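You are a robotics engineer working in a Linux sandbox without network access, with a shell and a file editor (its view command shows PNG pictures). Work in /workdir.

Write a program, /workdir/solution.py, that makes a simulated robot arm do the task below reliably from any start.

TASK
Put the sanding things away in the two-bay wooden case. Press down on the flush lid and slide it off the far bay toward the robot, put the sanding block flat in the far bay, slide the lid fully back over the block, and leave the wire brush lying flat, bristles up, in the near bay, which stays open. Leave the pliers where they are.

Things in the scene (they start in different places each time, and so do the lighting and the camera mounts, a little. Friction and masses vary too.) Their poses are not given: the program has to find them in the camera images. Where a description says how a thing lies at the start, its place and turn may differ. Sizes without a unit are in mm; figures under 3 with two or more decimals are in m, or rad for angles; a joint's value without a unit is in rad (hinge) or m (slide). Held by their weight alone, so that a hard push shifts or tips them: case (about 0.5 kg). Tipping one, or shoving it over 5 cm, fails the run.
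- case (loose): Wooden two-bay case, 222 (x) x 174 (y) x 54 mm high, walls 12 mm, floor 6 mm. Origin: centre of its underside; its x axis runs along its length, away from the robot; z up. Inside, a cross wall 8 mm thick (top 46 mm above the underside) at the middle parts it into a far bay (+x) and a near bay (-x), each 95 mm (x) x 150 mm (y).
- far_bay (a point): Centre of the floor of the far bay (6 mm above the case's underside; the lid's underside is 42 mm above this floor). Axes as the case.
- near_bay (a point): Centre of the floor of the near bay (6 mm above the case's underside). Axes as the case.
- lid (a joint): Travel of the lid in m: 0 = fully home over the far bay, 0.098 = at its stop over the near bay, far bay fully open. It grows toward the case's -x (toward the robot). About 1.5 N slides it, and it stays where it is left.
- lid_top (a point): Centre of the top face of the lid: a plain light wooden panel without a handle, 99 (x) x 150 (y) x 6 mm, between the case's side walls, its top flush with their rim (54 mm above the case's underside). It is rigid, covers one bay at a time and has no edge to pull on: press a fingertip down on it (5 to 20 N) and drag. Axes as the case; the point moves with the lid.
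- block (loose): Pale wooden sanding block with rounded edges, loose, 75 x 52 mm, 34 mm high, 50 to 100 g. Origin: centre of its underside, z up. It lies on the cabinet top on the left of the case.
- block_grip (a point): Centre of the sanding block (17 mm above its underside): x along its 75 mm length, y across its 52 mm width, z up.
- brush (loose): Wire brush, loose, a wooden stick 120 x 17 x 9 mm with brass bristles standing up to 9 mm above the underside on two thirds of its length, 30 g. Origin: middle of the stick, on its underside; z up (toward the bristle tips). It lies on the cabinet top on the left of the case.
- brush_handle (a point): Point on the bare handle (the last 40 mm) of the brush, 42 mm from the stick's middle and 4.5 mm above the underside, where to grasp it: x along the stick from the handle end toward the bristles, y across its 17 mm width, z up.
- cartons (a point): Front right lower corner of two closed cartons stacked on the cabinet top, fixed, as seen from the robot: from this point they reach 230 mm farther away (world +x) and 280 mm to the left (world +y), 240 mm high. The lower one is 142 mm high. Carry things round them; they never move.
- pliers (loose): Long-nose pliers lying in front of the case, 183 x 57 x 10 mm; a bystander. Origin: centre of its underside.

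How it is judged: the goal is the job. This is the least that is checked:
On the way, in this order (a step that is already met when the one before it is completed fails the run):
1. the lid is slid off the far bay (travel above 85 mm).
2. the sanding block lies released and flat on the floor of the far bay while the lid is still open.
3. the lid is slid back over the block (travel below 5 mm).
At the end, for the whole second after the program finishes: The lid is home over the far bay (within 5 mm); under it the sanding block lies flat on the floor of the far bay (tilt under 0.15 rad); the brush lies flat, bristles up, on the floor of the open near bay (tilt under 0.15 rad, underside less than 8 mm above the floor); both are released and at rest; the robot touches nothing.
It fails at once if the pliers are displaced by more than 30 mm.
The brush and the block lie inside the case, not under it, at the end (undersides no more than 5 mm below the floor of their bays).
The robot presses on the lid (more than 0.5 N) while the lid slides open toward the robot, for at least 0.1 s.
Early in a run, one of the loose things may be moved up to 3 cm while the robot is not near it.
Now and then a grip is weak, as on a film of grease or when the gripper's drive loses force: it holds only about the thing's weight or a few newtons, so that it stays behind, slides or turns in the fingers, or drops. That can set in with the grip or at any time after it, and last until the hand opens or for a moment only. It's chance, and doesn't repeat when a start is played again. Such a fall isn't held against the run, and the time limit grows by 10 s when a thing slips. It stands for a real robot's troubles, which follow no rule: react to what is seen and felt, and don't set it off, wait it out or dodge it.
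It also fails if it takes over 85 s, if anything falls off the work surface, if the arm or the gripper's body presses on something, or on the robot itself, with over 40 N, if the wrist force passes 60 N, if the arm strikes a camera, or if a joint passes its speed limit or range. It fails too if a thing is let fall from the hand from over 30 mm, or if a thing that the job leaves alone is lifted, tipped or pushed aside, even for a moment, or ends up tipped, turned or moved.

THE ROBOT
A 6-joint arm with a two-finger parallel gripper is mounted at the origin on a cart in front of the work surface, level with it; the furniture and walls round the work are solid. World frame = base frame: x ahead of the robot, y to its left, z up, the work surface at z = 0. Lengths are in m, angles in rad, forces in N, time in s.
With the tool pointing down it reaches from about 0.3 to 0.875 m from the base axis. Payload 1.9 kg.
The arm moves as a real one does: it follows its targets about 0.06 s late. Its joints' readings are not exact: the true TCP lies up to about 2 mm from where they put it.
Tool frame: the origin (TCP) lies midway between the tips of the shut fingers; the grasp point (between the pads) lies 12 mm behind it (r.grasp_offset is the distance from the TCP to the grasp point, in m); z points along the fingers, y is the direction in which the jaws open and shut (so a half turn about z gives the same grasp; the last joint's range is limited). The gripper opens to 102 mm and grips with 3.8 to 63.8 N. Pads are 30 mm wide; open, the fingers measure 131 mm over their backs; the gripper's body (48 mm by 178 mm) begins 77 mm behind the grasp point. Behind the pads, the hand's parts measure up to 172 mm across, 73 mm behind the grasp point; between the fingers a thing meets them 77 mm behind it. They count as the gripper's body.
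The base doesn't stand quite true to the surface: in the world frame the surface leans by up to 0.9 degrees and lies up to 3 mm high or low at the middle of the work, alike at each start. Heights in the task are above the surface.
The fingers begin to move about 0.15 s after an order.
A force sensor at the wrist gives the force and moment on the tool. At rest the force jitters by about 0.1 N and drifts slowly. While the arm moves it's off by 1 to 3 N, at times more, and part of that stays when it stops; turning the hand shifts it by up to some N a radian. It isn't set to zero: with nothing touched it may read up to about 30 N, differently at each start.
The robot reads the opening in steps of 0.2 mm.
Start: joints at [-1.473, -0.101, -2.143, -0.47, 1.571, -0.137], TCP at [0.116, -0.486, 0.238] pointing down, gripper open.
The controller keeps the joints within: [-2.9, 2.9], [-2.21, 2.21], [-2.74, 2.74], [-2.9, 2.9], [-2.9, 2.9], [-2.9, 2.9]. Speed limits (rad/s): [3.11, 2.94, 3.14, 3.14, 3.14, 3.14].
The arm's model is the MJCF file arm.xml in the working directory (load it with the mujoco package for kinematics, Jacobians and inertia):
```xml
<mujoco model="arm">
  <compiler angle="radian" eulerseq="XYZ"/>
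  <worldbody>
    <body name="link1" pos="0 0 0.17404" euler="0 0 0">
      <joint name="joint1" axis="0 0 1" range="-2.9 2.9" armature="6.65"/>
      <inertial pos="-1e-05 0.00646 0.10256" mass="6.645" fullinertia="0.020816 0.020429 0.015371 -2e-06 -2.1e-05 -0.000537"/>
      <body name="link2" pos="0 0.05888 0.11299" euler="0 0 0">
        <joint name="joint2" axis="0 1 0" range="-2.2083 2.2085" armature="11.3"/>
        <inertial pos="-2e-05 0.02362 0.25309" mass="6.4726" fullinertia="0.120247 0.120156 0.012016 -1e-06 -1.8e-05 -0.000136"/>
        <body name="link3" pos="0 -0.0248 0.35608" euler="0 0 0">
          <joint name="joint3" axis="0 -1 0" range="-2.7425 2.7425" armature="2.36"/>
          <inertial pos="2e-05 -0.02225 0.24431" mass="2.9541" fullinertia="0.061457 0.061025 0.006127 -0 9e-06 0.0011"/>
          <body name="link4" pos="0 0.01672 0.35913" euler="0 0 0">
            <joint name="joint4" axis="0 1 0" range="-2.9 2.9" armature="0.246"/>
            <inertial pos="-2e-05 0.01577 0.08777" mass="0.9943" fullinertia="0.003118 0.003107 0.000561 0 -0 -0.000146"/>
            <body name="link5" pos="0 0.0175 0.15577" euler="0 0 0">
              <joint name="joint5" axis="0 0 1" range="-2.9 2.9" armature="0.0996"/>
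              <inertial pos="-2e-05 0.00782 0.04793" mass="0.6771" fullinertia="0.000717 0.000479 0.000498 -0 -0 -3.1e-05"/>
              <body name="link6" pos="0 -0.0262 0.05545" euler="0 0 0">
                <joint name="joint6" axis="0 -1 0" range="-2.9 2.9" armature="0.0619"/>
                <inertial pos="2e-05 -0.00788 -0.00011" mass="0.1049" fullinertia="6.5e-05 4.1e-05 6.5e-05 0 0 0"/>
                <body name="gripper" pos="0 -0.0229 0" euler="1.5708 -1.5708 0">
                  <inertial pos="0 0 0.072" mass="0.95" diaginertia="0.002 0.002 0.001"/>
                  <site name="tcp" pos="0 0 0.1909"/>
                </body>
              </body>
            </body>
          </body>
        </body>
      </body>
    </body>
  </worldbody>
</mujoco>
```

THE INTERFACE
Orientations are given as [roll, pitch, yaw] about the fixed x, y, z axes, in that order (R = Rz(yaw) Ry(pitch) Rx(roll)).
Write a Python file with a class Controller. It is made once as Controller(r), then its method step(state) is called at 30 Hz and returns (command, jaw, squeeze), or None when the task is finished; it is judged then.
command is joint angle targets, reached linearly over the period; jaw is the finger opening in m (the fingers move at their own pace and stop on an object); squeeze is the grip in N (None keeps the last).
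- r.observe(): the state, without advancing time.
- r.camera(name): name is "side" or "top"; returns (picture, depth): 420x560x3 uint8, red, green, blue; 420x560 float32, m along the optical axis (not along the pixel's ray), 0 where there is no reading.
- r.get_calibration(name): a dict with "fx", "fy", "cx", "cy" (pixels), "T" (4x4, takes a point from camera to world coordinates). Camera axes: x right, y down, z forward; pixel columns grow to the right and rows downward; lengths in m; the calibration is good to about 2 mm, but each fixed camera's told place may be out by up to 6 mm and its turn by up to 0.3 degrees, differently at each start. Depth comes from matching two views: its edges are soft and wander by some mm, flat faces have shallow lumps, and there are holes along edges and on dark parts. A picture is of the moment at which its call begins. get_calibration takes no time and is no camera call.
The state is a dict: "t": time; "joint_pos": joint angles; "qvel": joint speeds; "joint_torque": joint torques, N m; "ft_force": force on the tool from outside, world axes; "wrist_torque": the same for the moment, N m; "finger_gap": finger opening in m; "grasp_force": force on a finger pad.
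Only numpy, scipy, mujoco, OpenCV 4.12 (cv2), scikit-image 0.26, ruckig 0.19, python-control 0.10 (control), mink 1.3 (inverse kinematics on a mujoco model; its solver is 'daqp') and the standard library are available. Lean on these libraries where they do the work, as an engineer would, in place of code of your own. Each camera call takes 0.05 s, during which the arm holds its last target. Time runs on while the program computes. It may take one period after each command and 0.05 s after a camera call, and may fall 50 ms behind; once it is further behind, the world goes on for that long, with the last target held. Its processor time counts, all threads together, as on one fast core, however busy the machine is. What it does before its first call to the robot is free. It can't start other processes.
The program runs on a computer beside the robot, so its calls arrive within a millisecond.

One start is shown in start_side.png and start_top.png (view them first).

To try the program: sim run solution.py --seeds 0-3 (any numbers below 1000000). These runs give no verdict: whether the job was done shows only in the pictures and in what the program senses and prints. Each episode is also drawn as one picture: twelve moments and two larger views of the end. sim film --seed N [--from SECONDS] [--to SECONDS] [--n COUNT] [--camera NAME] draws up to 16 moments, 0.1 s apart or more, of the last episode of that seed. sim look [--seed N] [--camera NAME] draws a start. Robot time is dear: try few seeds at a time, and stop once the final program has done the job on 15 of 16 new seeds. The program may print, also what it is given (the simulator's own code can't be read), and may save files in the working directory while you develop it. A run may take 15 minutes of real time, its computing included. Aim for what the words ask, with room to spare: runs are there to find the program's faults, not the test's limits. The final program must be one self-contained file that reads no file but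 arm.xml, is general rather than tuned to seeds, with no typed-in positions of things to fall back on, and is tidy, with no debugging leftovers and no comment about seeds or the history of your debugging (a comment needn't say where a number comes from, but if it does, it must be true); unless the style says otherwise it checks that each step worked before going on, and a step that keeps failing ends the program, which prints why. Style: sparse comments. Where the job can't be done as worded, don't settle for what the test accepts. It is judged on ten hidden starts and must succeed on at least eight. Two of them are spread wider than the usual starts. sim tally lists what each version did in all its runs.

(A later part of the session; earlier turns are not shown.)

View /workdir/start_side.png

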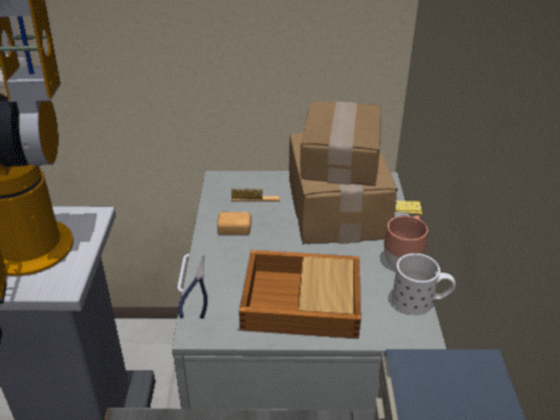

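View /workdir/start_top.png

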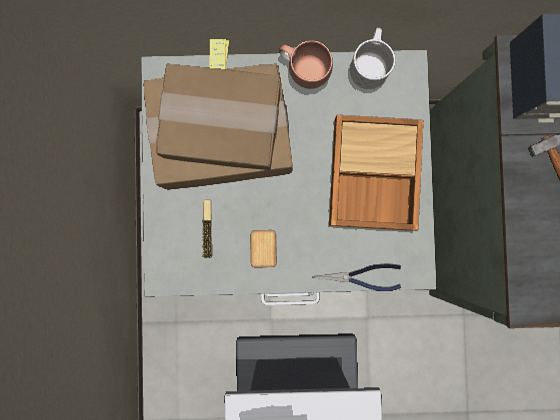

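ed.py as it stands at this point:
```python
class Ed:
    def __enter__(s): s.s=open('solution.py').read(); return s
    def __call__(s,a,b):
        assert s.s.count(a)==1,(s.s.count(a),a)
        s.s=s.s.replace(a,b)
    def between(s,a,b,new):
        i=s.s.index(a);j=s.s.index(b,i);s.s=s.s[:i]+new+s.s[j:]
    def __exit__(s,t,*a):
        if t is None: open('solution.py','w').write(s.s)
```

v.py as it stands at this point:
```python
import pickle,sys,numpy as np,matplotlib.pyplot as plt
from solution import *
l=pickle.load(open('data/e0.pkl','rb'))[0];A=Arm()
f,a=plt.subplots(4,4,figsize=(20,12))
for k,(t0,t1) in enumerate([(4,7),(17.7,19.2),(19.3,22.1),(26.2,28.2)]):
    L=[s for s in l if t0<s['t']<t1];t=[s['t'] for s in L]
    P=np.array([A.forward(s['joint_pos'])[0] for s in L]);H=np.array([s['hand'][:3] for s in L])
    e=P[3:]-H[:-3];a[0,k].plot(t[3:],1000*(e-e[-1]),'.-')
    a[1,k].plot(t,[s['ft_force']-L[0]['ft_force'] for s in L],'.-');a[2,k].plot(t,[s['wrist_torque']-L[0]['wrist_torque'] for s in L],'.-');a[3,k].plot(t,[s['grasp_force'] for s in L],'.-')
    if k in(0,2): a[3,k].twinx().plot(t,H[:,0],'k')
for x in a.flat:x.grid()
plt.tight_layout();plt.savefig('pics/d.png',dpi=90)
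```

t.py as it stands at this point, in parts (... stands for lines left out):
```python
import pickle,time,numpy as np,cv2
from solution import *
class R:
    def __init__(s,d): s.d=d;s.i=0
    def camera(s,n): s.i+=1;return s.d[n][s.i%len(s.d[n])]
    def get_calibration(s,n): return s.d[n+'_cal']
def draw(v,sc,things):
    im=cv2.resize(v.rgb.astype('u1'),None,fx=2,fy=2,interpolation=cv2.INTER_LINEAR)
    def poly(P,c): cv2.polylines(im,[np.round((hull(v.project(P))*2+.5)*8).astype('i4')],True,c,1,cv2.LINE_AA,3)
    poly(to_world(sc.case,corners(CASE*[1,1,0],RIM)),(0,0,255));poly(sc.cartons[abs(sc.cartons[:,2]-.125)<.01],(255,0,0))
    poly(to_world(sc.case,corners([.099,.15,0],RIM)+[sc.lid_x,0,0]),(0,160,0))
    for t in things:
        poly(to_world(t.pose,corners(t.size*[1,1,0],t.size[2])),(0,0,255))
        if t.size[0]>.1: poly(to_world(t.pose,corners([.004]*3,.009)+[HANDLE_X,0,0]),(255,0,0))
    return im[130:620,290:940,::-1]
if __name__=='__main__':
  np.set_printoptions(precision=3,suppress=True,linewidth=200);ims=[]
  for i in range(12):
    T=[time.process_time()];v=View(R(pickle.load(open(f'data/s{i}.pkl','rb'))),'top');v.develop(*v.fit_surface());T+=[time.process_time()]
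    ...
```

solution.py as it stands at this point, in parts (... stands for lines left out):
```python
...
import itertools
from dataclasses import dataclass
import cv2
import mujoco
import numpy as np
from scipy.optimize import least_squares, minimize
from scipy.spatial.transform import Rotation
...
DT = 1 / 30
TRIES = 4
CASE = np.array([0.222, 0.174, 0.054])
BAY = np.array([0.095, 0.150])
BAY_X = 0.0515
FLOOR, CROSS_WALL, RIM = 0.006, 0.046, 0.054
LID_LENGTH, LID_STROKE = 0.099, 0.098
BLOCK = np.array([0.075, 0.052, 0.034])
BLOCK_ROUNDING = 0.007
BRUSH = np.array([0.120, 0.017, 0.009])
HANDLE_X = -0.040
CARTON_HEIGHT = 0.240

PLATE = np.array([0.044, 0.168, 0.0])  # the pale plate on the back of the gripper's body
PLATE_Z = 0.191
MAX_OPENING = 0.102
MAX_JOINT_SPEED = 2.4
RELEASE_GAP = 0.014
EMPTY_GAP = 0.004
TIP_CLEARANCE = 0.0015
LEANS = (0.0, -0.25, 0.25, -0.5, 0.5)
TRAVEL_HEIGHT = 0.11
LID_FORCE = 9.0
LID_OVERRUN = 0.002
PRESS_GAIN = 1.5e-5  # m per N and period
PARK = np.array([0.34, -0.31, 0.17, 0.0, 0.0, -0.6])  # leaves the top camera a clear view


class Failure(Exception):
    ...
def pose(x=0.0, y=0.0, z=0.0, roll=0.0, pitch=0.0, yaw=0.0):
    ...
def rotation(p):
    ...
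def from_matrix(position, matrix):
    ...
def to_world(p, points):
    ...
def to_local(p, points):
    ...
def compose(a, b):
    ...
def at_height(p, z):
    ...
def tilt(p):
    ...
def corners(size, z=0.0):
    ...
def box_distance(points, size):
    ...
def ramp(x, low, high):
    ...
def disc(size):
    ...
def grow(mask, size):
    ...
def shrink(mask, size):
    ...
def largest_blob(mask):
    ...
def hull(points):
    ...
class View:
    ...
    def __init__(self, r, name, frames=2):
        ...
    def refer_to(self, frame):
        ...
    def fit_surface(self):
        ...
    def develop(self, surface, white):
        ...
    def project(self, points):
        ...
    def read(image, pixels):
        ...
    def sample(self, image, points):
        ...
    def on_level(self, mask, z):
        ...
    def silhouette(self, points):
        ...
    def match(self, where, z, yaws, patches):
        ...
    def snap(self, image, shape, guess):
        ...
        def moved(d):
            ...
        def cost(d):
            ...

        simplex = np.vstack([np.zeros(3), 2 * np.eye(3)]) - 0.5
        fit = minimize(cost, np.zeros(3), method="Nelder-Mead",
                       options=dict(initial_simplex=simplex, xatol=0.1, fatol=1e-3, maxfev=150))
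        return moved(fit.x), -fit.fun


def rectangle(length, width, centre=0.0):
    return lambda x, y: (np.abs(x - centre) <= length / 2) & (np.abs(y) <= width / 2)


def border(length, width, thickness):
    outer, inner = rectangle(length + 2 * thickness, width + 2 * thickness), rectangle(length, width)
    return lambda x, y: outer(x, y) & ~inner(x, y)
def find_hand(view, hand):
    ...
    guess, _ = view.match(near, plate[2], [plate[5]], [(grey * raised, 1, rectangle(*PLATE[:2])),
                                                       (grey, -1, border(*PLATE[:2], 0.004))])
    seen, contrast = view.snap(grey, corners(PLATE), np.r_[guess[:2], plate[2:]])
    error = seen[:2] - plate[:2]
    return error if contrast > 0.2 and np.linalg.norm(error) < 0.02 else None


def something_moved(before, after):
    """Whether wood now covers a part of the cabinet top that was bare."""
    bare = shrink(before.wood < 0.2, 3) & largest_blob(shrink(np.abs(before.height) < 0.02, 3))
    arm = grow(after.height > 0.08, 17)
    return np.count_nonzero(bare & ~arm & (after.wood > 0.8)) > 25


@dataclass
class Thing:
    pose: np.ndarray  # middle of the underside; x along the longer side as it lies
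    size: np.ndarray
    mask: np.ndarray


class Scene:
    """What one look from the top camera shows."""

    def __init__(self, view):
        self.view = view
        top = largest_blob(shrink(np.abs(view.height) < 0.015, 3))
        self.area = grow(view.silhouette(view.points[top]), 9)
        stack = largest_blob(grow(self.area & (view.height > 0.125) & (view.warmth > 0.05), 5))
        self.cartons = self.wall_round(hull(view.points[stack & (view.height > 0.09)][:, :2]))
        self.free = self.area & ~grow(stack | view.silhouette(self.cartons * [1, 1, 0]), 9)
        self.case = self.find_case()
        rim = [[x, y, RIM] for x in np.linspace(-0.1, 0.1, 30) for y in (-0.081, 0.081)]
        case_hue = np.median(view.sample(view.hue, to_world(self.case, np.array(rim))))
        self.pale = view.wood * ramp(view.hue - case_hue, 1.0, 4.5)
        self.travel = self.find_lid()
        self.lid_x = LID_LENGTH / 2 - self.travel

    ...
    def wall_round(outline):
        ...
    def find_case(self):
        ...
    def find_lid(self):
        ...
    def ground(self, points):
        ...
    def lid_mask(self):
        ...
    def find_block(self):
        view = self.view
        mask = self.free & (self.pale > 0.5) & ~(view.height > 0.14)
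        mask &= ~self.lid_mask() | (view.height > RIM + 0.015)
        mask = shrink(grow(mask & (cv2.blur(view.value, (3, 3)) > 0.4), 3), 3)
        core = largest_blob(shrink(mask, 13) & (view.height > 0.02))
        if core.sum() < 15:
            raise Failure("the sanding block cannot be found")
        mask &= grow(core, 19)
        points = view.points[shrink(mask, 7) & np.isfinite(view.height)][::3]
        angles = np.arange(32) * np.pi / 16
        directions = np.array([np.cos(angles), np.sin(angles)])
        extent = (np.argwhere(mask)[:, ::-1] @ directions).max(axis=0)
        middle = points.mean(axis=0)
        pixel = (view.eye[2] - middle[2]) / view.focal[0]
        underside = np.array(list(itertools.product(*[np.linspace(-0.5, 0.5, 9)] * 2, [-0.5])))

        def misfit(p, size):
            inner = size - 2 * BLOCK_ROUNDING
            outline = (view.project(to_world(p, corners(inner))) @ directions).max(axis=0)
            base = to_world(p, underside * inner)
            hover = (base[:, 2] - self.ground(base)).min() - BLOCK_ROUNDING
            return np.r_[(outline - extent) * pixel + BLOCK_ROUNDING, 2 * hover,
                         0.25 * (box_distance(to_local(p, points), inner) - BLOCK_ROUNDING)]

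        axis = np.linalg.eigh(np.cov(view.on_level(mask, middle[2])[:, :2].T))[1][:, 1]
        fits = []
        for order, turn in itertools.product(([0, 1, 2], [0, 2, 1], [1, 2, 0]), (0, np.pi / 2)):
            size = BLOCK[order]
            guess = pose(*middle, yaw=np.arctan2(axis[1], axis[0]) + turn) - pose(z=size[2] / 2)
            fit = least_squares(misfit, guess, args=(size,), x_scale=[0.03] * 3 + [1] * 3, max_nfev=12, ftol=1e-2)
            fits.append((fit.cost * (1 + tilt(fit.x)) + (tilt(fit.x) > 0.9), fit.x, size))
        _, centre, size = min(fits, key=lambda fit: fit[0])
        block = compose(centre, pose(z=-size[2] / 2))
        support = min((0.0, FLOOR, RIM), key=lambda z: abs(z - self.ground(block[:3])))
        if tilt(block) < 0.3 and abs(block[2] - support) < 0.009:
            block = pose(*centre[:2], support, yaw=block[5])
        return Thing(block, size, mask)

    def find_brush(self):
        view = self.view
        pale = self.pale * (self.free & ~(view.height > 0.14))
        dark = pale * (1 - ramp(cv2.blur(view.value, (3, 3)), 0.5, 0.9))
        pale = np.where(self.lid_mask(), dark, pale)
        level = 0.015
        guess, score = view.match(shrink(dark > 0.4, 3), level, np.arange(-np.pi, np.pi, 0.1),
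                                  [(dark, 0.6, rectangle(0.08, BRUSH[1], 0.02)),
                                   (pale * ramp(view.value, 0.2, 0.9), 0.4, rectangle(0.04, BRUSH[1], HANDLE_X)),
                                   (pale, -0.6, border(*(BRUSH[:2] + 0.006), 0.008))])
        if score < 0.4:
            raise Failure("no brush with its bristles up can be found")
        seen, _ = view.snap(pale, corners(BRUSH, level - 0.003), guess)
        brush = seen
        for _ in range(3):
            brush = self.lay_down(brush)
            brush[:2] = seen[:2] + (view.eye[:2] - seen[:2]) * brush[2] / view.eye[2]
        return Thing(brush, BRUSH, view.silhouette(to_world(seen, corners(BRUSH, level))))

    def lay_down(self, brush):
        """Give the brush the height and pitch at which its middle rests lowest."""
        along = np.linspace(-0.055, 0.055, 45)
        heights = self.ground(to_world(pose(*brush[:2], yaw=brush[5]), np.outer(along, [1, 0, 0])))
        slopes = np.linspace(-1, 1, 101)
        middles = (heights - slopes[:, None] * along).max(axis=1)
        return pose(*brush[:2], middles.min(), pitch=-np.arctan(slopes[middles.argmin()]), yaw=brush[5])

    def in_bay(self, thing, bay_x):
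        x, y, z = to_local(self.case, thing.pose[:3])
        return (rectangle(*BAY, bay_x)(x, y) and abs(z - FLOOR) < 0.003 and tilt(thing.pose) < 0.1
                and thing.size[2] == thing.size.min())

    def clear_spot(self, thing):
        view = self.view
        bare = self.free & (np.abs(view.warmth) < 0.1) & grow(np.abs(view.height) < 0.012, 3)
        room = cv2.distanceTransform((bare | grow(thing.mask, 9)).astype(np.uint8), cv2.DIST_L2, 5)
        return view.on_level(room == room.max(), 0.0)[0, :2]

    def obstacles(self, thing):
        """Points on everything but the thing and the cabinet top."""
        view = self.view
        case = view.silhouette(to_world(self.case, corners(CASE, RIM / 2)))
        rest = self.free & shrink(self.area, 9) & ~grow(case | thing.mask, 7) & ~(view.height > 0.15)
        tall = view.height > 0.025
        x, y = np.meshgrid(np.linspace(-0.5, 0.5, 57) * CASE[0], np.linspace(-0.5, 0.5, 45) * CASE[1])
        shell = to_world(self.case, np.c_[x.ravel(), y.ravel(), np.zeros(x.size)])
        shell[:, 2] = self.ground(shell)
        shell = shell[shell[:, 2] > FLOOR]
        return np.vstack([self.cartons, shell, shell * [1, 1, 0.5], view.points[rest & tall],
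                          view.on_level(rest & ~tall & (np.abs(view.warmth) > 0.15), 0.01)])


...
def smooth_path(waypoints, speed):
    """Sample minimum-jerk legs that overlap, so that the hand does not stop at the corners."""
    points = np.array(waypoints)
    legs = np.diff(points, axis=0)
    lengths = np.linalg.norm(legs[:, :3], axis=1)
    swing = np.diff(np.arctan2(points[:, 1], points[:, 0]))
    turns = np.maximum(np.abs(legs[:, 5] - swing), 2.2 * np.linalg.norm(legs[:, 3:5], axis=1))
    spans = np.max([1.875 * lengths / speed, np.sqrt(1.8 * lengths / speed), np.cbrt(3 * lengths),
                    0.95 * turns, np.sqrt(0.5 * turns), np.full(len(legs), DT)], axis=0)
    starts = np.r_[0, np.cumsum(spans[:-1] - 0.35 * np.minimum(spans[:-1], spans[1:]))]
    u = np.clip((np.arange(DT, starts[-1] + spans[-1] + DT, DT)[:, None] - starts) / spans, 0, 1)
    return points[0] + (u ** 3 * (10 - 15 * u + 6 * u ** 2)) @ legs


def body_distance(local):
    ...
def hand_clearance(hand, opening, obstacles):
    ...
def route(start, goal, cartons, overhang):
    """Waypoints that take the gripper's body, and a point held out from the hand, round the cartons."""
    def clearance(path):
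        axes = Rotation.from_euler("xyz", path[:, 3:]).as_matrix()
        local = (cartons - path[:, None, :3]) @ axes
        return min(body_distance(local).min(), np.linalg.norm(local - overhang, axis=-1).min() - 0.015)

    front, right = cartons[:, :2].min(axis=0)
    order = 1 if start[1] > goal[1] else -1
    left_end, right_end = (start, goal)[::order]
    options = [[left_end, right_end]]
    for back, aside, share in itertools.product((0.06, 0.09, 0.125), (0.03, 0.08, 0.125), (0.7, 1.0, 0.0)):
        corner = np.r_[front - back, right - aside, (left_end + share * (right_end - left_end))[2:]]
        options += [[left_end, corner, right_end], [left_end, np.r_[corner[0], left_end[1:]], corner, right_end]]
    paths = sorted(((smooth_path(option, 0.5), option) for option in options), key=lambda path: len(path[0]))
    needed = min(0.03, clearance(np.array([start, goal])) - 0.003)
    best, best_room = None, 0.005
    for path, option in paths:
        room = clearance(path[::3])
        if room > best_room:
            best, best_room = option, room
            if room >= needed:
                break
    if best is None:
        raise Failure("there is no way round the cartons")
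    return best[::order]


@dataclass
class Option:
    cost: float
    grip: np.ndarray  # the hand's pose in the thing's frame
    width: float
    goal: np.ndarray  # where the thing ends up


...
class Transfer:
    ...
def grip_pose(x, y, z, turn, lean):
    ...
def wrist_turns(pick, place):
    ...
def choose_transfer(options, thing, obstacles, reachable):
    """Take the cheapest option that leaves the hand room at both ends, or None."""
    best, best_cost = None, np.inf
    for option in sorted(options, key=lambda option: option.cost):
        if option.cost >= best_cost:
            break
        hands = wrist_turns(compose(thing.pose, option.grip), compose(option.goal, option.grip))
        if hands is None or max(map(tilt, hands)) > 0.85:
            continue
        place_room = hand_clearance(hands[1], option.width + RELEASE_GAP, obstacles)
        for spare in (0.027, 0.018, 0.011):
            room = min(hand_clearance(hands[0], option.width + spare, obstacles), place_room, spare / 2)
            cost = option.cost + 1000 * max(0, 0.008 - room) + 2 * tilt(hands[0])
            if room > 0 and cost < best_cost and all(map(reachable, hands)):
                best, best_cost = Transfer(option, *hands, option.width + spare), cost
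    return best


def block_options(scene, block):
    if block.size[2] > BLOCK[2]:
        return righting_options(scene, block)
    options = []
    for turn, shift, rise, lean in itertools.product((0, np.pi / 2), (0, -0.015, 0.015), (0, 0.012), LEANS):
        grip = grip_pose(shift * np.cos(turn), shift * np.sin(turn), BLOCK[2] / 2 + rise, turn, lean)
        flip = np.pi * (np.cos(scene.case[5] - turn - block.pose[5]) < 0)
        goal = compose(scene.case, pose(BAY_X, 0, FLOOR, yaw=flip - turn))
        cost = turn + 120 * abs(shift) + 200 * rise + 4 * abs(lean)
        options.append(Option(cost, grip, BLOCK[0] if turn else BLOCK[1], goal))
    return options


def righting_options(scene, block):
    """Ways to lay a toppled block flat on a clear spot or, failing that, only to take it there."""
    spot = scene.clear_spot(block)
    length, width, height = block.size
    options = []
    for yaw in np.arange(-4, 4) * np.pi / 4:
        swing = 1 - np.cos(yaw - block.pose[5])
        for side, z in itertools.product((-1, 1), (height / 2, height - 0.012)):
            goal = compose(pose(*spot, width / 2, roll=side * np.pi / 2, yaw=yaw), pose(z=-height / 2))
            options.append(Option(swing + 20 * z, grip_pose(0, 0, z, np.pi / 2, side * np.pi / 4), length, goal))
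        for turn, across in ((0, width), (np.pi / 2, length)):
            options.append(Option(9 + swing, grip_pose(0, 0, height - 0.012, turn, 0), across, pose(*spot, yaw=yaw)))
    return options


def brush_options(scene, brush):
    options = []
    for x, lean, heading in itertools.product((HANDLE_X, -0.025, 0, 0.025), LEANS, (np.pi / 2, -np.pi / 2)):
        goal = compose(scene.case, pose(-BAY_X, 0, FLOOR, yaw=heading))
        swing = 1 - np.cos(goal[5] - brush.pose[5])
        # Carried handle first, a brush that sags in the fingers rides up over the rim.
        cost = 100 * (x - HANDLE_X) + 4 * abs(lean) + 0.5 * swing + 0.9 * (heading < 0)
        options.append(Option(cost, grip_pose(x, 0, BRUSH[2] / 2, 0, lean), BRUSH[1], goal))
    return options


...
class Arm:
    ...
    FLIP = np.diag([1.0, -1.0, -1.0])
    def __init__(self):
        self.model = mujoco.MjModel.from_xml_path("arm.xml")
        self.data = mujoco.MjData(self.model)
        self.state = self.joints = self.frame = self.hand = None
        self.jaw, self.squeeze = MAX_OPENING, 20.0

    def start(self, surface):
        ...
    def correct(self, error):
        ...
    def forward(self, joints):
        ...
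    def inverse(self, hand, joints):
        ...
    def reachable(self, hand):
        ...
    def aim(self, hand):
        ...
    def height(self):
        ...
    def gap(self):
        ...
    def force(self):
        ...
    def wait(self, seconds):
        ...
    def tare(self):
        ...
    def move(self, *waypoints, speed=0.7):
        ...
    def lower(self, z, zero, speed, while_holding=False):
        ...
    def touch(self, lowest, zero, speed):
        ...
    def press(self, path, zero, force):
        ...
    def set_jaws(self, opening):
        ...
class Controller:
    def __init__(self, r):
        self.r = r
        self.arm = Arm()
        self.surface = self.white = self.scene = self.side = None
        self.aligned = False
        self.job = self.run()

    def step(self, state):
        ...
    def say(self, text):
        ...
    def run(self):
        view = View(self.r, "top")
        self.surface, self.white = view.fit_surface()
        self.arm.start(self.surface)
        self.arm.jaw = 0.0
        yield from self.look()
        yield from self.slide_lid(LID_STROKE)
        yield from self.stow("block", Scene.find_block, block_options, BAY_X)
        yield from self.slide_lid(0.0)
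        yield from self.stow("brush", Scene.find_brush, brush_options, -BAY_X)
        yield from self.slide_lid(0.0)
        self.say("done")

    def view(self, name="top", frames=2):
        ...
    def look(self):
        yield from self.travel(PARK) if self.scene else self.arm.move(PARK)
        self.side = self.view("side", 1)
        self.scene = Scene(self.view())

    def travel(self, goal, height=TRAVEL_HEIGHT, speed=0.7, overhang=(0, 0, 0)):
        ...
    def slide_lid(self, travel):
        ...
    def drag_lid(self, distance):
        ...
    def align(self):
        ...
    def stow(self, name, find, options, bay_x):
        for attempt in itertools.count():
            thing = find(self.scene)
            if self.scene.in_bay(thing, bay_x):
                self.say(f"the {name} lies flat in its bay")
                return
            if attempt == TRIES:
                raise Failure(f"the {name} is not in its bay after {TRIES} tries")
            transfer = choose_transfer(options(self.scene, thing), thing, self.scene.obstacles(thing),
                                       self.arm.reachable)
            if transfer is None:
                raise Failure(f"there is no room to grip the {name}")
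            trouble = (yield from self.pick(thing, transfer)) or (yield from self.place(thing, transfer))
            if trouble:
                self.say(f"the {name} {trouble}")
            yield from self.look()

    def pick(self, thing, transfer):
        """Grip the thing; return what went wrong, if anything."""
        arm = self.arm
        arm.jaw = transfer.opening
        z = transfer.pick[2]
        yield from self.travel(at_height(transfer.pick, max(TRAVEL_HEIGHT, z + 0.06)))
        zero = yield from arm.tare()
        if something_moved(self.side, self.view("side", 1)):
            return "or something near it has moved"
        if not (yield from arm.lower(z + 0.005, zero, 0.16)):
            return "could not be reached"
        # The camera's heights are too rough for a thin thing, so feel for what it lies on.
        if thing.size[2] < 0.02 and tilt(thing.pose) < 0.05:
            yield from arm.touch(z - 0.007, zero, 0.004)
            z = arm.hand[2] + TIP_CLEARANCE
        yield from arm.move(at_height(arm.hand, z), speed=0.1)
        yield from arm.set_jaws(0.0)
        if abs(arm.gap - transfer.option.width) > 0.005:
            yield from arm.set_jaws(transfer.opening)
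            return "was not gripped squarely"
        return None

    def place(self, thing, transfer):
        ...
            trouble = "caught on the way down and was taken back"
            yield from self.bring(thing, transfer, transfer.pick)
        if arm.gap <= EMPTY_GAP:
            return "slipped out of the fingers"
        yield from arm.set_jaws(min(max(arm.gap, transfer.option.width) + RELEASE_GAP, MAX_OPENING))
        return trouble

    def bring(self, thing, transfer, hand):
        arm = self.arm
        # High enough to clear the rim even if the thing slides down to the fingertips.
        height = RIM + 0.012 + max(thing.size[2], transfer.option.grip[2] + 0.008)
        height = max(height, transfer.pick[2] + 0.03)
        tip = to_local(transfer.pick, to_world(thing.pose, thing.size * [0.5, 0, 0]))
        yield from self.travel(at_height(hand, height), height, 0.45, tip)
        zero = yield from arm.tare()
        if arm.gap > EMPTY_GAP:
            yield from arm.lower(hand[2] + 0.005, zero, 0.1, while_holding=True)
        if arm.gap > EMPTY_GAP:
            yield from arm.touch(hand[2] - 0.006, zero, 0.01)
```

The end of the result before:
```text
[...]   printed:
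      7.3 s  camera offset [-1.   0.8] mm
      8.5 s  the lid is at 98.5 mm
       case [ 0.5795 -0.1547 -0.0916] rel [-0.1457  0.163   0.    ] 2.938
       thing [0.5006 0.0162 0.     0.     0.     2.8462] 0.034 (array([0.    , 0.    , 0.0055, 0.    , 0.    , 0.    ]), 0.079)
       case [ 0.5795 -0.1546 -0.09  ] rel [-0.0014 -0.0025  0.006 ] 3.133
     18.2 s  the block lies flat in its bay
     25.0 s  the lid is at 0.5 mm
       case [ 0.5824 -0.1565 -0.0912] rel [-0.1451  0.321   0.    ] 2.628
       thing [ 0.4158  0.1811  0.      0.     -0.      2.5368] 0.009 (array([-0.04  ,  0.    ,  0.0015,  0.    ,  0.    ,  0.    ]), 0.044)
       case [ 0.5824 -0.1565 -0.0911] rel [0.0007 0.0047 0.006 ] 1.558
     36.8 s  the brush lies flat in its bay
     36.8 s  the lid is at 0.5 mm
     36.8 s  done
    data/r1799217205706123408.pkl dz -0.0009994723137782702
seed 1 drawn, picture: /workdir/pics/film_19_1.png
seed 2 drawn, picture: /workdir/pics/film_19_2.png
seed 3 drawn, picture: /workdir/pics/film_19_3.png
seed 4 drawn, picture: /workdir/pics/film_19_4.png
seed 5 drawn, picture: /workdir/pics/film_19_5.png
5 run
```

```bash
cd /workdir; python - <<'E'
from ed import Ed
with Ed() as e:
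    e("""        if (yield from arm.touch(RIM - 0.016""","""        if something_moved(self.side, self.view("side", 1)):
            self.say("something has moved since the last look")
        elif (yield from arm.touch(RIM - 0.016""")
E
cat > v.py <<'E'
from t import *
np.set_printoptions(precision=3,suppress=True)
for i in range(1,6):
    l,sh,cal=pickle.load(open(f'data/e{i}.pkl','rb'));tops=[s for s in sh if s[1]=='top']
    for k in (0,2,6):
        v=View(R({'top':[x[2] for x in tops[k:k+2]],'top_cal':cal['top']}),'top');v.develop(*v.fit_surface());sc=Scene(v);print(i,round(tops[k][0],1),sc.case[:2],sc.find_block().pose[:2],sc.find_brush().pose[:2])
E
python v.py
cat > mkinj.py <<'E'
import pickle,sys
F=eval(sys.argv[1])
tab={round(float(pickle.load(open(f'data/s{k}.pkl','rb'))['top_cal']['T'][0,3]),6):v for k,v in F.items()}
open('inj.py','w').write(f'''
_TAB={tab}
def hook(s,st,out,stack):
    F=_TAB[round(float(s.r.get_calibration('top')['T'][0,3]),6)];d=s.__dict__.setdefault('inj',{{}})
    if 'bring' in stack:
        k=int(s.scene.travel<.05)
        if k not in d and st['finger_gap']>.01 and to_local(s.scene.case,s.arm.hand[:3])[1]<F[k]:
            d[k]=(st['t'],st['finger_gap']+.003);print('   INJECT',st['t'])
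    for t0,g in d.values():
        if st['t']<t0+F[2]: return out[0],g,out[2]
    return out
Controller.hook=hook
''')
E
python mkinj.py "{6:(.125,.13,.4),7:(.10,.07,.4),8:(.02,.02,.4),9:(.15,.16,.15)}"; bash mk.sh 6-9 inj.py
```

```text
1 0.0 [ 0.599 -0.125] [0.488 0.233] [0.426 0.152]
1 1.1 [ 0.599 -0.125] [0.488 0.233] [0.426 0.152]
1 8.1 [ 0.598 -0.125] [0.479 0.215] [0.426 0.152]
2 0.0 [ 0.629 -0.163] [0.492 0.17 ] [0.466 0.017]
2 1.1 [ 0.638 -0.136] [0.492 0.17 ] [0.466 0.017]
2 8.2 [ 0.638 -0.136] [0.492 0.169] [0.466 0.017]
3 0.0 [ 0.643 -0.18 ] [0.467 0.207] [0.472 0.131]
3 1.1 [ 0.643 -0.18 ] [0.467 0.206] [0.473 0.131]
3 8.6 [ 0.642 -0.18 ] [0.447 0.207] [0.473 0.131]
4 0.0 [ 0.586 -0.157] [0.495 0.158] [ 0.42  -0.019]
4 1.1 [ 0.586 -0.157] [0.496 0.157] [ 0.417 -0.019]
4 8.3 [ 0.585 -0.156] [0.487 0.174] [ 0.417 -0.019]
5 0.0 [ 0.561 -0.141] [0.5   0.016] [0.413 0.183]
5 1.1 [ 0.561 -0.141] [0.5   0.017] [0.414 0.182]
5 8.5 [ 0.58  -0.155] [0.501 0.016] [0.416 0.181]
seed 6: ran (53.48 s, 2.46 s of it while the program computed)
  peaks (forces smoothed over 0.04 s; joint_speed as a share of its limit): {'wrist_N': 17.87, 'joint_speed': 0.64}
  printed:
      7.7 s  camera offset [ 0.9 -1.8] mm
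      8.7 s  the lid is at 98.0 mm
       case [ 0.5539 -0.1739 -0.0487] rel [-0.1611  0.1514  0.    ] 3.063
       thing [ 0.4517 -0.0173  0.      0.      0.      3.0144] 0.034 (array([0.    , 0.    , 0.0055, 0.    , 0.    , 0.    ]), 0.079)
       INJECT 13.075
     14.0 s  the block slipped out of the fingers
       case [ 0.5539 -0.1737 -0.0485] rel [-0.0776  0.0762  0.054 ] 3.171
       thing [ 0.5315 -0.0963  0.054   0.      0.      3.1221] 0.034 (array([0.    , 0.    , 0.0175, 0.    , 0.    , 0.    ]), 0.079)
       case [ 0.5538 -0.1739 -0.0491] rel [ 0.0033 -0.0024  0.006 ] 3.13
     23.8 s  the block lies flat in its bay
     30.5 s  the lid is at -0.0 mm
       case [ 0.5561 -0.175  -0.0485] rel [-0.0933  0.3925  0.    ] -2.546
       thing [ 0.4305  0.224   0.      0.     -0.     -2.5944] 0.009 (array([-0.04  ,  0.    ,  0.0015,  0.    ,  0.    ,  0.    ]), 0.044)
       INJECT 37.7833
     38.7 s  the brush slipped out of the fingers
       case [ 0.5562 -0.1751 -0.048 ] rel [-0.0426  0.1555  0.    ] 1.574
       thing [ 0.4697 -0.0153  0.      0.     -0.      1.526 ] 0.009 (array([-0.04  ,  0.    ,  0.0015,  0.    ,  0.    ,  0.    ]), 0.044)
       case [ 0.5562 -0.1752 -0.0486] rel [0.0013 0.0006 0.006 ] 1.564
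     51.6 s  the brush lies flat in its bay
     51.6 s  the lid is at -0.0 mm
     51.6 s  done
    data/r1799217511038126660.pkl dz -0.0043492762959460715
seed 7: ran (45.65 s, 2.37 s of it while the program computed)
  peaks (forces smoothed over 0.04 s; joint_speed as a share of its limit): {'wrist_N': 10.78, 'joint_speed': 0.7}
  printed:
      3.1 s  something has moved since the last look
      3.9 s  camera offset [ 1.9 -1.1] mm
     11.8 s  the lid is at 98.5 mm
       case [ 0.5644 -0.1348 -0.1066] rel [-0.1658  0.2558  0.    ] -2.898
       thing [ 0.4779  0.1317  0.      0.      0.     -3.0049] 0.034 (array([0.    , 0.    , 0.0055, 0.    , 0.    , 0.    ]), 0.079)
       INJECT 16.9833
     18.0 s  the block slipped out of the fingers
       case [ 0.5644 -0.1348 -0.1059] rel [-0.1045  0.0387  0.054 ] -2.522
       thing [ 0.5158 -0.0907  0.054   0.      0.     -2.6284] 0.034 (array([0.    , 0.    , 0.0175, 0.    , 0.    , 0.    ]), 0.079)
       case [ 0.5644 -0.1348 -0.1067] rel [ 0.0015 -0.0008  0.006 ] 3.162
     27.8 s  the block lies flat in its bay
     34.6 s  the lid is at 0.5 mm
       case [ 0.5682 -0.1365 -0.1061] rel [-0.0219  0.1603  0.    ] 2.788
       thing [ 0.5121  0.0307  0.      0.     -0.      2.6814] 0.009 (array([-0.0011,  0.    ,  0.0052,  0.    ,  0.25  ,  0.    ]), 0.044)
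       INJECT 41.375
     42.2 s  the brush slipped out of the fingers
       case [ 0.5682 -0.1364 -0.1069] rel [-0.0294  0.0013  0.006 ] 1.558
     43.9 s  the brush lies flat in its bay
     43.9 s  the lid is at 0.5 mm
     43.9 s  done
    data/r1799217507550983692.pkl dz 0.00032060604759985307
seed 8: ran (34.4 s, 1.62 s of it while the program computed)
  peaks (forces smoothed over 0.04 s; joint_speed as a share of its limit): {'wrist_N': 21.61, 'joint_speed': 0.64}
  printed:
      7.4 s  camera offset [-0.4 -3.6] mm
      8.5 s  the lid is at 98.0 mm
       case [ 0.6178 -0.1722  0.1106] rel [-0.1441  0.2569  0.    ] 2.968
       thing [0.4974 0.0729 0.     0.     0.     3.079 ] 0.034 (array([0.    , 0.    , 0.0055, 0.    , 0.    , 0.    ]), 0.079)
       INJECT 14.0667
     15.0 s  the block slipped out of the fingers
       case [ 0.6179 -0.1722  0.1112] rel [ 0.0083 -0.0328  0.006 ] 2.979
     16.2 s  the block lies flat in its bay
     23.0 s  the lid is at -0.0 mm
       case [ 0.6201 -0.1736  0.1117] rel [-0.0694  0.3583  0.    ] 2.747
       thing [ 0.4601  0.169   0.      0.     -0.      2.859 ] 0.009 (array([-0.04  ,  0.    ,  0.0015,  0.    ,  0.    ,  0.    ]), 0.044)
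       INJECT 30.5333
     31.2 s  the brush slipped out of the fingers
     32.7 s  giving up: no brush with its bristles up can be found
    data/r1799217500506016892.pkl dz 0.0024224965081123826
seed 9: ran (54.86 s, 2.51 s of it while the program computed)
  peaks (forces smoothed over 0.04 s; joint_speed as a share of its limit): {'wrist_N': 20.88, 'joint_speed': 0.65}
  printed:
      7.7 s  camera offset [6.3 2.6] mm
      8.8 s  the lid is at 98.5 mm
       case [ 0.5969 -0.1227  0.1079] rel [-0.1574  0.2493  0.    ] -2.793
       thing [ 0.4648  0.1137  0.      0.      0.     -2.6853] 0.034 (array([0.    , 0.    , 0.0055, 0.    , 0.    , 0.    ]), 0.079)
       INJECT 13.7833
     15.0 s  the block slipped out of the fingers
       case [ 0.5968 -0.1226  0.1063] rel [-0.1515  0.0813  0.054 ] -2.678
       thing [ 0.4887 -0.0524  0.054   0.      0.     -2.5719] 0.034 (array([0.    , 0.    , 0.0175, 0.    , 0.    , 0.    ]), 0.079)
       case [ 0.597  -0.1227  0.1081] rel [-0.0012 -0.0015  0.006 ] -3.175
     24.9 s  the block lies flat in its bay
     31.8 s  the lid is at 0.5 mm
       case [ 0.5999 -0.1239  0.1074] rel [-0.0246  0.4062  0.    ] 2.91
       thing [ 0.4808  0.2719  0.      0.     -0.      3.0179] 0.009 (array([-0.04  ,  0.    ,  0.0015,  0.    ,  0.    ,  0.    ]), 0.044)
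       INJECT 39.0167
     40.3 s  the brush slipped out of the fingers
       case [ 0.6    -0.124   0.1067] rel [-0.0829  0.1178  0.    ] 2.788
       thing [ 0.4538 -0.0212  0.      0.     -0.      2.8948] 0.009 (array([0.    , 0.    , 0.0015, 0.    , 0.    , 0.    ]), 0.044)
       case [ 0.5999 -0.124   0.1064] rel [0.001 0.003 0.006] 1.559
     53.0 s  the brush lies flat in its bay
     53.0 s  the lid is at 0.5 mm
     53.0 s  done
    data/r1799217522580529975.pkl dz -0.004805924945538323
seed 6 drawn, picture: /workdir/pics/film_23_6.png
seed 7 drawn, picture: /workdir/pics/film_23_7.png
seed 8 drawn, picture: /workdir/pics/film_23_8.png
seed 9 drawn, picture: /workdir/pics/film_23_9.png
4 run
```

```bash
cd /workdir; cat > shots.py <<'E'
from t import *
import sys
def get(i,t,n):
    l,sh,cal=pickle.load(open(f'data/e{i}.pkl','rb'))
    def V(t,n):
        S=[s for s in sh if s[1]==n];t=min((s[0] for s in S),key=lambda u:abs(u-t))
        return View(R({n:[s[2] for s in S if s[0]==t],n+'_cal':cal[n]}),n)
    return V(t,n).develop(*V(0,'top').fit_surface())
if __name__=='__main__':
    ims=[]
    for a in sys.argv[1:]:
        i,t=a.split(':');col=[]
        for n in('top','side'):
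            v=get(i,float(t),n);u=v.project(np.array([.54,-.08,.03])).astype(int)
            col.append(cv2.resize(v.rgb[u[1]-80:u[1]+80,u[0]-95:u[0]+95],None,fx=2.4,fy=2.4,interpolation=2))
        ims.append(np.vstack(col))
    while len(ims)%4: ims.append(ims[0]*0)
    cv2.imwrite('pics/all.png',np.vstack([np.hstack(ims[i:i+4]) for i in range(0,len(ims),4)])[...,::-1].clip(0,255).astype('u1'))
E
python shots.py 6:15.5 6:40 7:19 7:34.6 7:44 8:16 8:33 9:16; for i in 6 7 8 9; do cp data/e$i.pkl data/ea$i.pkl; done; sim film --seed 8 --from 31.6 --to 33.2 --n 16
```

View /workdir/pics/all.png

```text
picture: /workdir/pics/part_0_8.png
```

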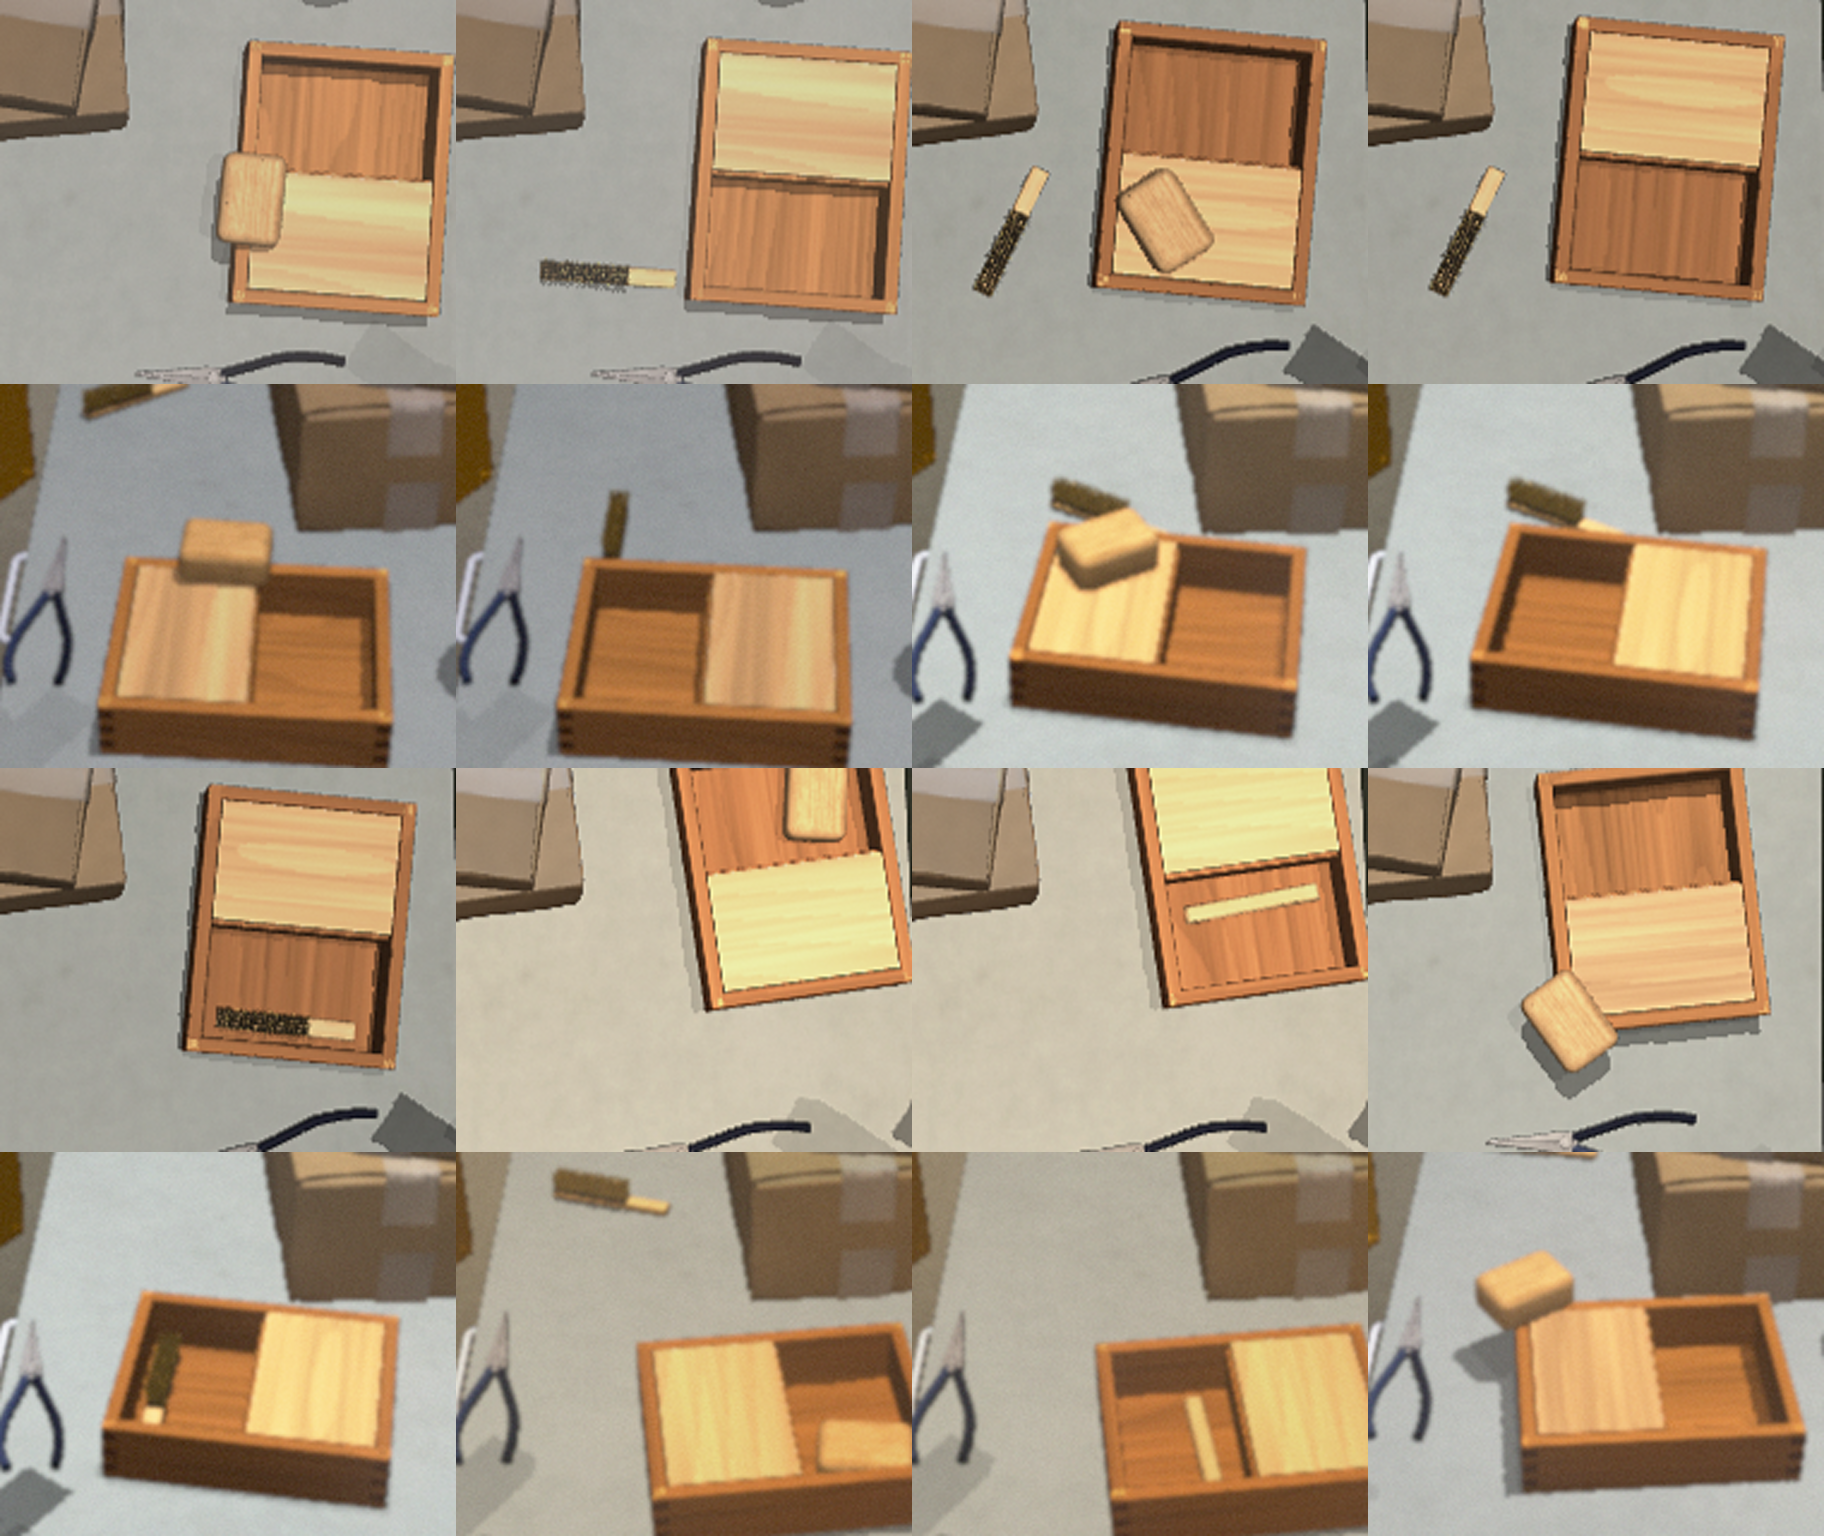

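```bash
cd /workdir; python - <<'E'
from ed import Ed
with Ed() as e:
    e.between("def something_moved","@dataclass\nclass Thing",'''def something_moved(before, after, place, radius):
    """Whether wood now covers a part of the cabinet top near the place that was bare."""
    bare = shrink(before.wood < 0.2, 3) & (np.abs(before.height) < 0.03)
    near = np.linalg.norm(before.points[..., :2] - place[:2], axis=-1) < radius
    arm = grow(after.height > 0.08, 17)
    return np.count_nonzero(bare & near & ~arm & (after.wood > 0.8)) > 25


def work_area(view):
    top = largest_blob(shrink(np.abs(view.height) < 0.015, 3))
    return grow(view.silhouette(view.points[top]), 9)


def find_surroundings(view):
    """Points on the walls and furniture round the cabinet."""
    points = view.points[~work_area(view) & (view.height > 0.05) & (view.height < 0.4)][::37]
    return points[points[:, 0] > 0.25]


''')
    e("    mask: np.ndarray\n","    mask: np.ndarray\n    rolled: float = 0.0  # how far it has rolled about x from lying flat and right side up\n")
    e("""    def __init__(self, view):
        self.view = view
        top = largest_blob(shrink(np.abs(view.height) < 0.015, 3))
        self.area = grow(view.silhouette(view.points[top]), 9)
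""","""    def __init__(self, view, surroundings):
        self.view, self.surroundings = view, surroundings
        self.area = work_area(view)
""")
    e("Thing(block, size, mask)","Thing(block, size, mask, 0.0 if size[2] == BLOCK[2] else np.pi / 2)")
    e.between("        pale = np.where(self.lid_mask(), dark, pale)","    def lay_down",'''        light = pale * ramp(view.value, 0.35, 0.85) * ~self.lid_mask()
        pale = np.where(self.lid_mask(), dark, pale)
        where = shrink(pale > 0.5, 3)
        yaws = np.arange(-np.pi, np.pi, 0.1)
        alone = (pale, -0.6, border(BRUSH[0] + 0.006, 0.05, 0.008))
        looks = {0.0: [(dark, 0.6, rectangle(0.08, BRUSH[1], 0.02)), (light, 0.4, rectangle(0.04, BRUSH[1], HANDLE_X))],
                 np.pi: [(light, 0.9, rectangle(*BRUSH[:2]))]}
        for side in (-1, 1):
            looks[side * np.pi / 2] = [(dark, 0.4, rectangle(0.08, 0.012, 0.02, -side * 0.013)),
                                       (light, 0.6, rectangle(BRUSH[0], 0.008))]
        matches = []
        for rolled, patches in looks.items():
            matches.append((*view.match(where, 0.015, yaws, patches + [alone]), rolled))
            if matches[0][1] > 0.85:
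                break
        print([round(float(m[1]),2) for m in matches])#DBG
        seen, score, rolled = max(matches, key=lambda match: match[1])
        if score < 0.4:
            raise Failure("the brush cannot be found")
        if abs(rolled) == np.pi / 2:
            size, image = BRUSH[[0, 2, 1]], light
        else:
            size, image = BRUSH, pale
        seen, _ = view.snap(image, corners(size, 0.012), seen)
        brush = seen
        for _ in range(3):
            brush = self.lay_down(brush)
            brush[:2] = seen[:2] + (view.eye[:2] - seen[:2]) * brush[2] / view.eye[2]
        return Thing(brush, size, view.silhouette(to_world(seen, corners([BRUSH[0], 0.04, 0.02], 0.01))), rolled)

''')
    e("""def rectangle(length, width, centre=0.0):
    return lambda x, y: (np.abs(x - centre) <= length / 2) & (np.abs(y) <= width / 2)""","""def rectangle(length, width, x0=0.0, y0=0.0):
    return lambda x, y: (np.abs(x - x0) <= length / 2) & (np.abs(y - y0) <= width / 2)""")
    e("""(rectangle(*BAY, bay_x)(x, y) and abs(z - FLOOR) < 0.003 and tilt(thing.pose) < 0.1
                and thing.size[2] == thing.size.min())""","rectangle(*BAY, bay_x)(x, y) and abs(z - FLOOR) < 0.003 and tilt(thing.pose) < 0.1 and not thing.rolled")
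    e("def clear_spot(","def clear_spots(")
    e("        return view.on_level(room == room.max(), 0.0)[0, :2]\n","""        spots = view.on_level(room > 0.8 * room.max(), 0.0)[:, :2]
        return spots[(spots @ [[-1, -1, -1, 1], [-1, 0, 1, 0]]).argmax(axis=0)]
""")
    e("np.vstack([self.cartons, shell,","np.vstack([self.surroundings, self.cartons, shell,")
    e("    goal: np.ndarray  # where the thing ends up\n","    goal: np.ndarray  # where the thing ends up\n    turn_over: bool = False\n")
    e("        place_room = hand","""        if option.turn_over and not all(map(reachable, turn_over_arc(hands[0]))):
            continue
        place_room = hand""")
    e("    if block.size[2] > BLOCK[2]:\n        return righting_options","    if block.rolled:\n        return toppled_block_options")
    e("def righting_options","def toppled_block_options")
    e("    spot = scene.clear_spot(block)\n","")
    e("for yaw in np.arange(-4, 4) * np.pi / 4:","for spot, yaw in itertools.product(scene.clear_spots(block), HEADINGS):")
    e("TRAVEL_HEIGHT = ","HEADINGS = np.arange(-4, 4) * np.pi / 4\nTRAVEL_HEIGHT = ")
    e("def brush_options(scene, brush):\n","def brush_options(scene, brush):\n    if brush.rolled:\n        return toppled_brush_options(scene, brush)\n")
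    e("# Motion\n",'''def toppled_brush_options(scene, brush):
    """Ways to tip the brush off its side, to turn it over, or to take it where there is room for that."""
    places = [pose(*spot, yaw=yaw) for spot, yaw in itertools.product(scene.clear_spots(brush), HEADINGS)]
    options = []
    if brush.rolled == np.pi:
        obstacles = scene.obstacles(brush)
        end_grip = grip_pose(HANDLE_X, 0, BRUSH[2] / 2, 0, -0.8)

        def roomy(place):
            hand = compose(place, end_grip)
            return (hand_clearance(hand, 0.04, obstacles) > 0.004
                    and all(hand_clearance(p, 0.04, obstacles) > 0.004 for p in turn_over_arc(hand)))

        for end in (pose(), pose(yaw=np.pi)):
            if brush.pose[2] < FLOOR / 2 and roomy(compose(brush.pose, end)):
                options.append(Option(0, compose(end, end_grip), BRUSH[1], brush.pose, turn_over=True))
        goals, z = list(filter(roomy, places)), BRUSH[2] / 2
    else:
        goals, z = [compose(place, pose(z=0.016, roll=-0.45 * brush.rolled)) for place in places], 0.022
    for goal, x in itertools.product(goals, (0, -0.03, 0.03)):
        cost = 11 - np.cos(goal[5] - brush.pose[5]) + 100 * abs(x)
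        options.append(Option(cost, grip_pose(x, 0, z, 0, 0), brush.size[1], goal))
    return options


def turn_over_arc(pick, shares=(0, 0.25, 0.5, 0.75, 1)):
    """Hand poses that swing the brush, stood on its far end, down onto its other face as it pivots in the pads."""
    side = -np.sign(pick[4])
    pivot, length = np.array([-0.0125 * side, 0, 0.0025]), 0.105
    base = pose(*to_world(pick, pivot)[:2], yaw=pick[5])
    arc = []
    for share in shares:
        angle = 0.43 + share * (np.pi / 2 - 0.43)
        spot = np.array([side * (length * np.sin(angle) - 0.012), 0, length * np.cos(angle) + 0.009 * share])
        hand = pose(*to_world(base, spot), pitch=side * 1.2 * (1 - share), yaw=pick[5])
        arc.append(np.r_[to_world(hand, -pivot), hand[3:]])
    return arc


# Motion
''')
    e("self.white = self.scene = self.side = None","self.white = self.surroundings = self.scene = self.side = None")
    e("        self.arm.start(self.surface)\n","        self.surroundings = find_surroundings(view.develop(self.surface, self.white))\n        self.arm.start(self.surface)\n")
    e("Scene(self.view())","Scene(self.view(), self.surroundings)")
    e("""self.view("side", 1)):
            self.say("something has moved since the last look")""","""self.view("side", 1), self.scene.case, 0.15):
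            self.say("the case has moved since the last look")""")
    e("""self.view("side", 1)):
            return "or something near it has moved\"""","""self.view("side", 1), thing.pose, 0.1):
            return "has moved since the last look\"""")
    e("            trouble = (yield from self.pick(thing, transfer)) or (yield from self.place(thing, transfer))","""            put_down = self.turn_over if transfer.option.turn_over else self.place
            trouble = (yield from self.pick(thing, transfer)) or (yield from put_down(thing, transfer))""")
    e("        arm.jaw = transfer.opening\n","        arm.jaw = transfer.opening\n        arm.squeeze = PIVOT_SQUEEZE if transfer.option.turn_over else SQUEEZE\n")
    e("MAX_OPENING, 20.0","MAX_OPENING, SQUEEZE")
    e("RELEASE_GAP = 0.014\n","SQUEEZE, PIVOT_SQUEEZE = 20.0, 8.0\nRELEASE_GAP = 0.014\n")
    e("TRIES = 4","TRIES = 5")
    e("    def bring(",'''    def turn_over(self, thing, transfer):
        arm = self.arm
        arc = turn_over_arc(transfer.pick, np.sin(np.linspace(0, np.pi / 2, 60)) ** 2)
        above = arc[0][2] + 0.02
        yield from arm.move(at_height(arm.hand, above), np.r_[arm.hand[:2], above, arc[0][3:]], arc[0], speed=0.3)
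        for hand in arc:
            yield from arm.aim(hand)
            if arm.gap <= EMPTY_GAP:
                return "slipped while being turned over"
        yield from arm.set_jaws(thing.size[1] + RELEASE_GAP)
        return None

    def bring(''')
    e("2.2 * np.linalg.norm(legs[:, 3:5]","1.5 * np.linalg.norm(legs[:, 3:5]")
E
sed -i 's/th.size\[2\],t and/th.size[2],th.rolled,t and/' mk.sh
sed -i 's/Scene(v)/Scene(v,find_surroundings(v))/' t.py
cat > v.py <<'E'
from shots import *
np.set_printoptions(precision=3,suppress=True,linewidth=200)
for i in range(12):
    v=View(R(pickle.load(open(f'data/s{i}.pkl','rb'))),'top');v.develop(*v.fit_surface());sc=Scene(v,find_surroundings(v));b=sc.find_brush()
print(len(sc.surroundings),sc.surroundings.min(0),sc.surroundings.max(0))
for i in range(10):
    v=get(i,99,'top');sc=Scene(v,find_surroundings(get(i,0,'top')));t=time.time();b=sc.find_brush();print(i,b.rolled,sc.in_bay(b,-BAY_X),time.time()-t)
    if b.rolled:
        A=Arm();A.frame=pose();A.joints=np.array([-.9,-.1,-2.3,-.6,1.57,0]);t=time.time()
        T=choose_transfer(brush_options(sc,b),b,sc.obstacles(b),A.reachable);print(T,time.time()-t)
        b.pose=T.option.goal;T=choose_transfer(brush_options(sc,b),b,sc.obstacles(b),A.reachable);print(T)
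        for h in [T.pick]+turn_over_arc(T.pick): print(h,A.inverse(h,np.r_[0,A.joints[1:5],-h[5]]),A.data.xpos[4:7,2])
E
python v.py
```

```text
[0.78, 0.55, 0.53, 0.53]
[0.84, 0.53, 0.56, 0.55]
[0.84, 0.53, 0.55, 0.52]
[0.78, 0.53, 0.54, 0.5]
[0.75, 0.53, 0.49, 0.46]
[0.73, 0.53, 0.47, 0.48]
[0.61, 0.53, 0.41, 0.42]
[0.84, 0.55, 0.53, 0.53]
[0.7, 0.53, 0.45, 0.45]
[0.82, 0.54, 0.57, 0.52]
[0.62, 0.53, 0.4, 0.44]
[0.85]
1232 [ 0.254 -0.476  0.05 ] [0.882 0.487 0.392]
[0.8, 0.51, 0.57, 0.53]
0 0.0 True 0.5670313835144043
[0.86]
1 0.0 True 0.30336928367614746
[0.84, 0.4, 0.56, 0.55]
2 0.0 True 1.087162971496582
[0.82, 0.44, 0.57, 0.54]
3 0.0 True 1.1829290390014648
[0.77, 0.31, 0.49, 0.47]
4 0.0 True 0.9040038585662842
[0.82, 0.3, 0.52, 0.5]
5 0.0 True 0.8298399448394775
[0.77, 0.49, 0.52, 0.5]
6 0.0 True 1.4332208633422852
[0.88]
7 0.0 True 0.1873643398284912
[0.3, 0.63, 0.47, 0.47]
8 3.141592653589793 False 0.8106608390808105
None 0.23042035102844238
Traceback (most recent call last):
  File "/workdir/v.py", line 11, in <module>
    b.pose=T.option.goal;T=choose_transfer(brush_options(sc,b),b,sc.obstacles(b),A.reachable);print(T)
           ^^^^^^^^
AttributeError: 'NoneType' object has no attribute 'option'
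```

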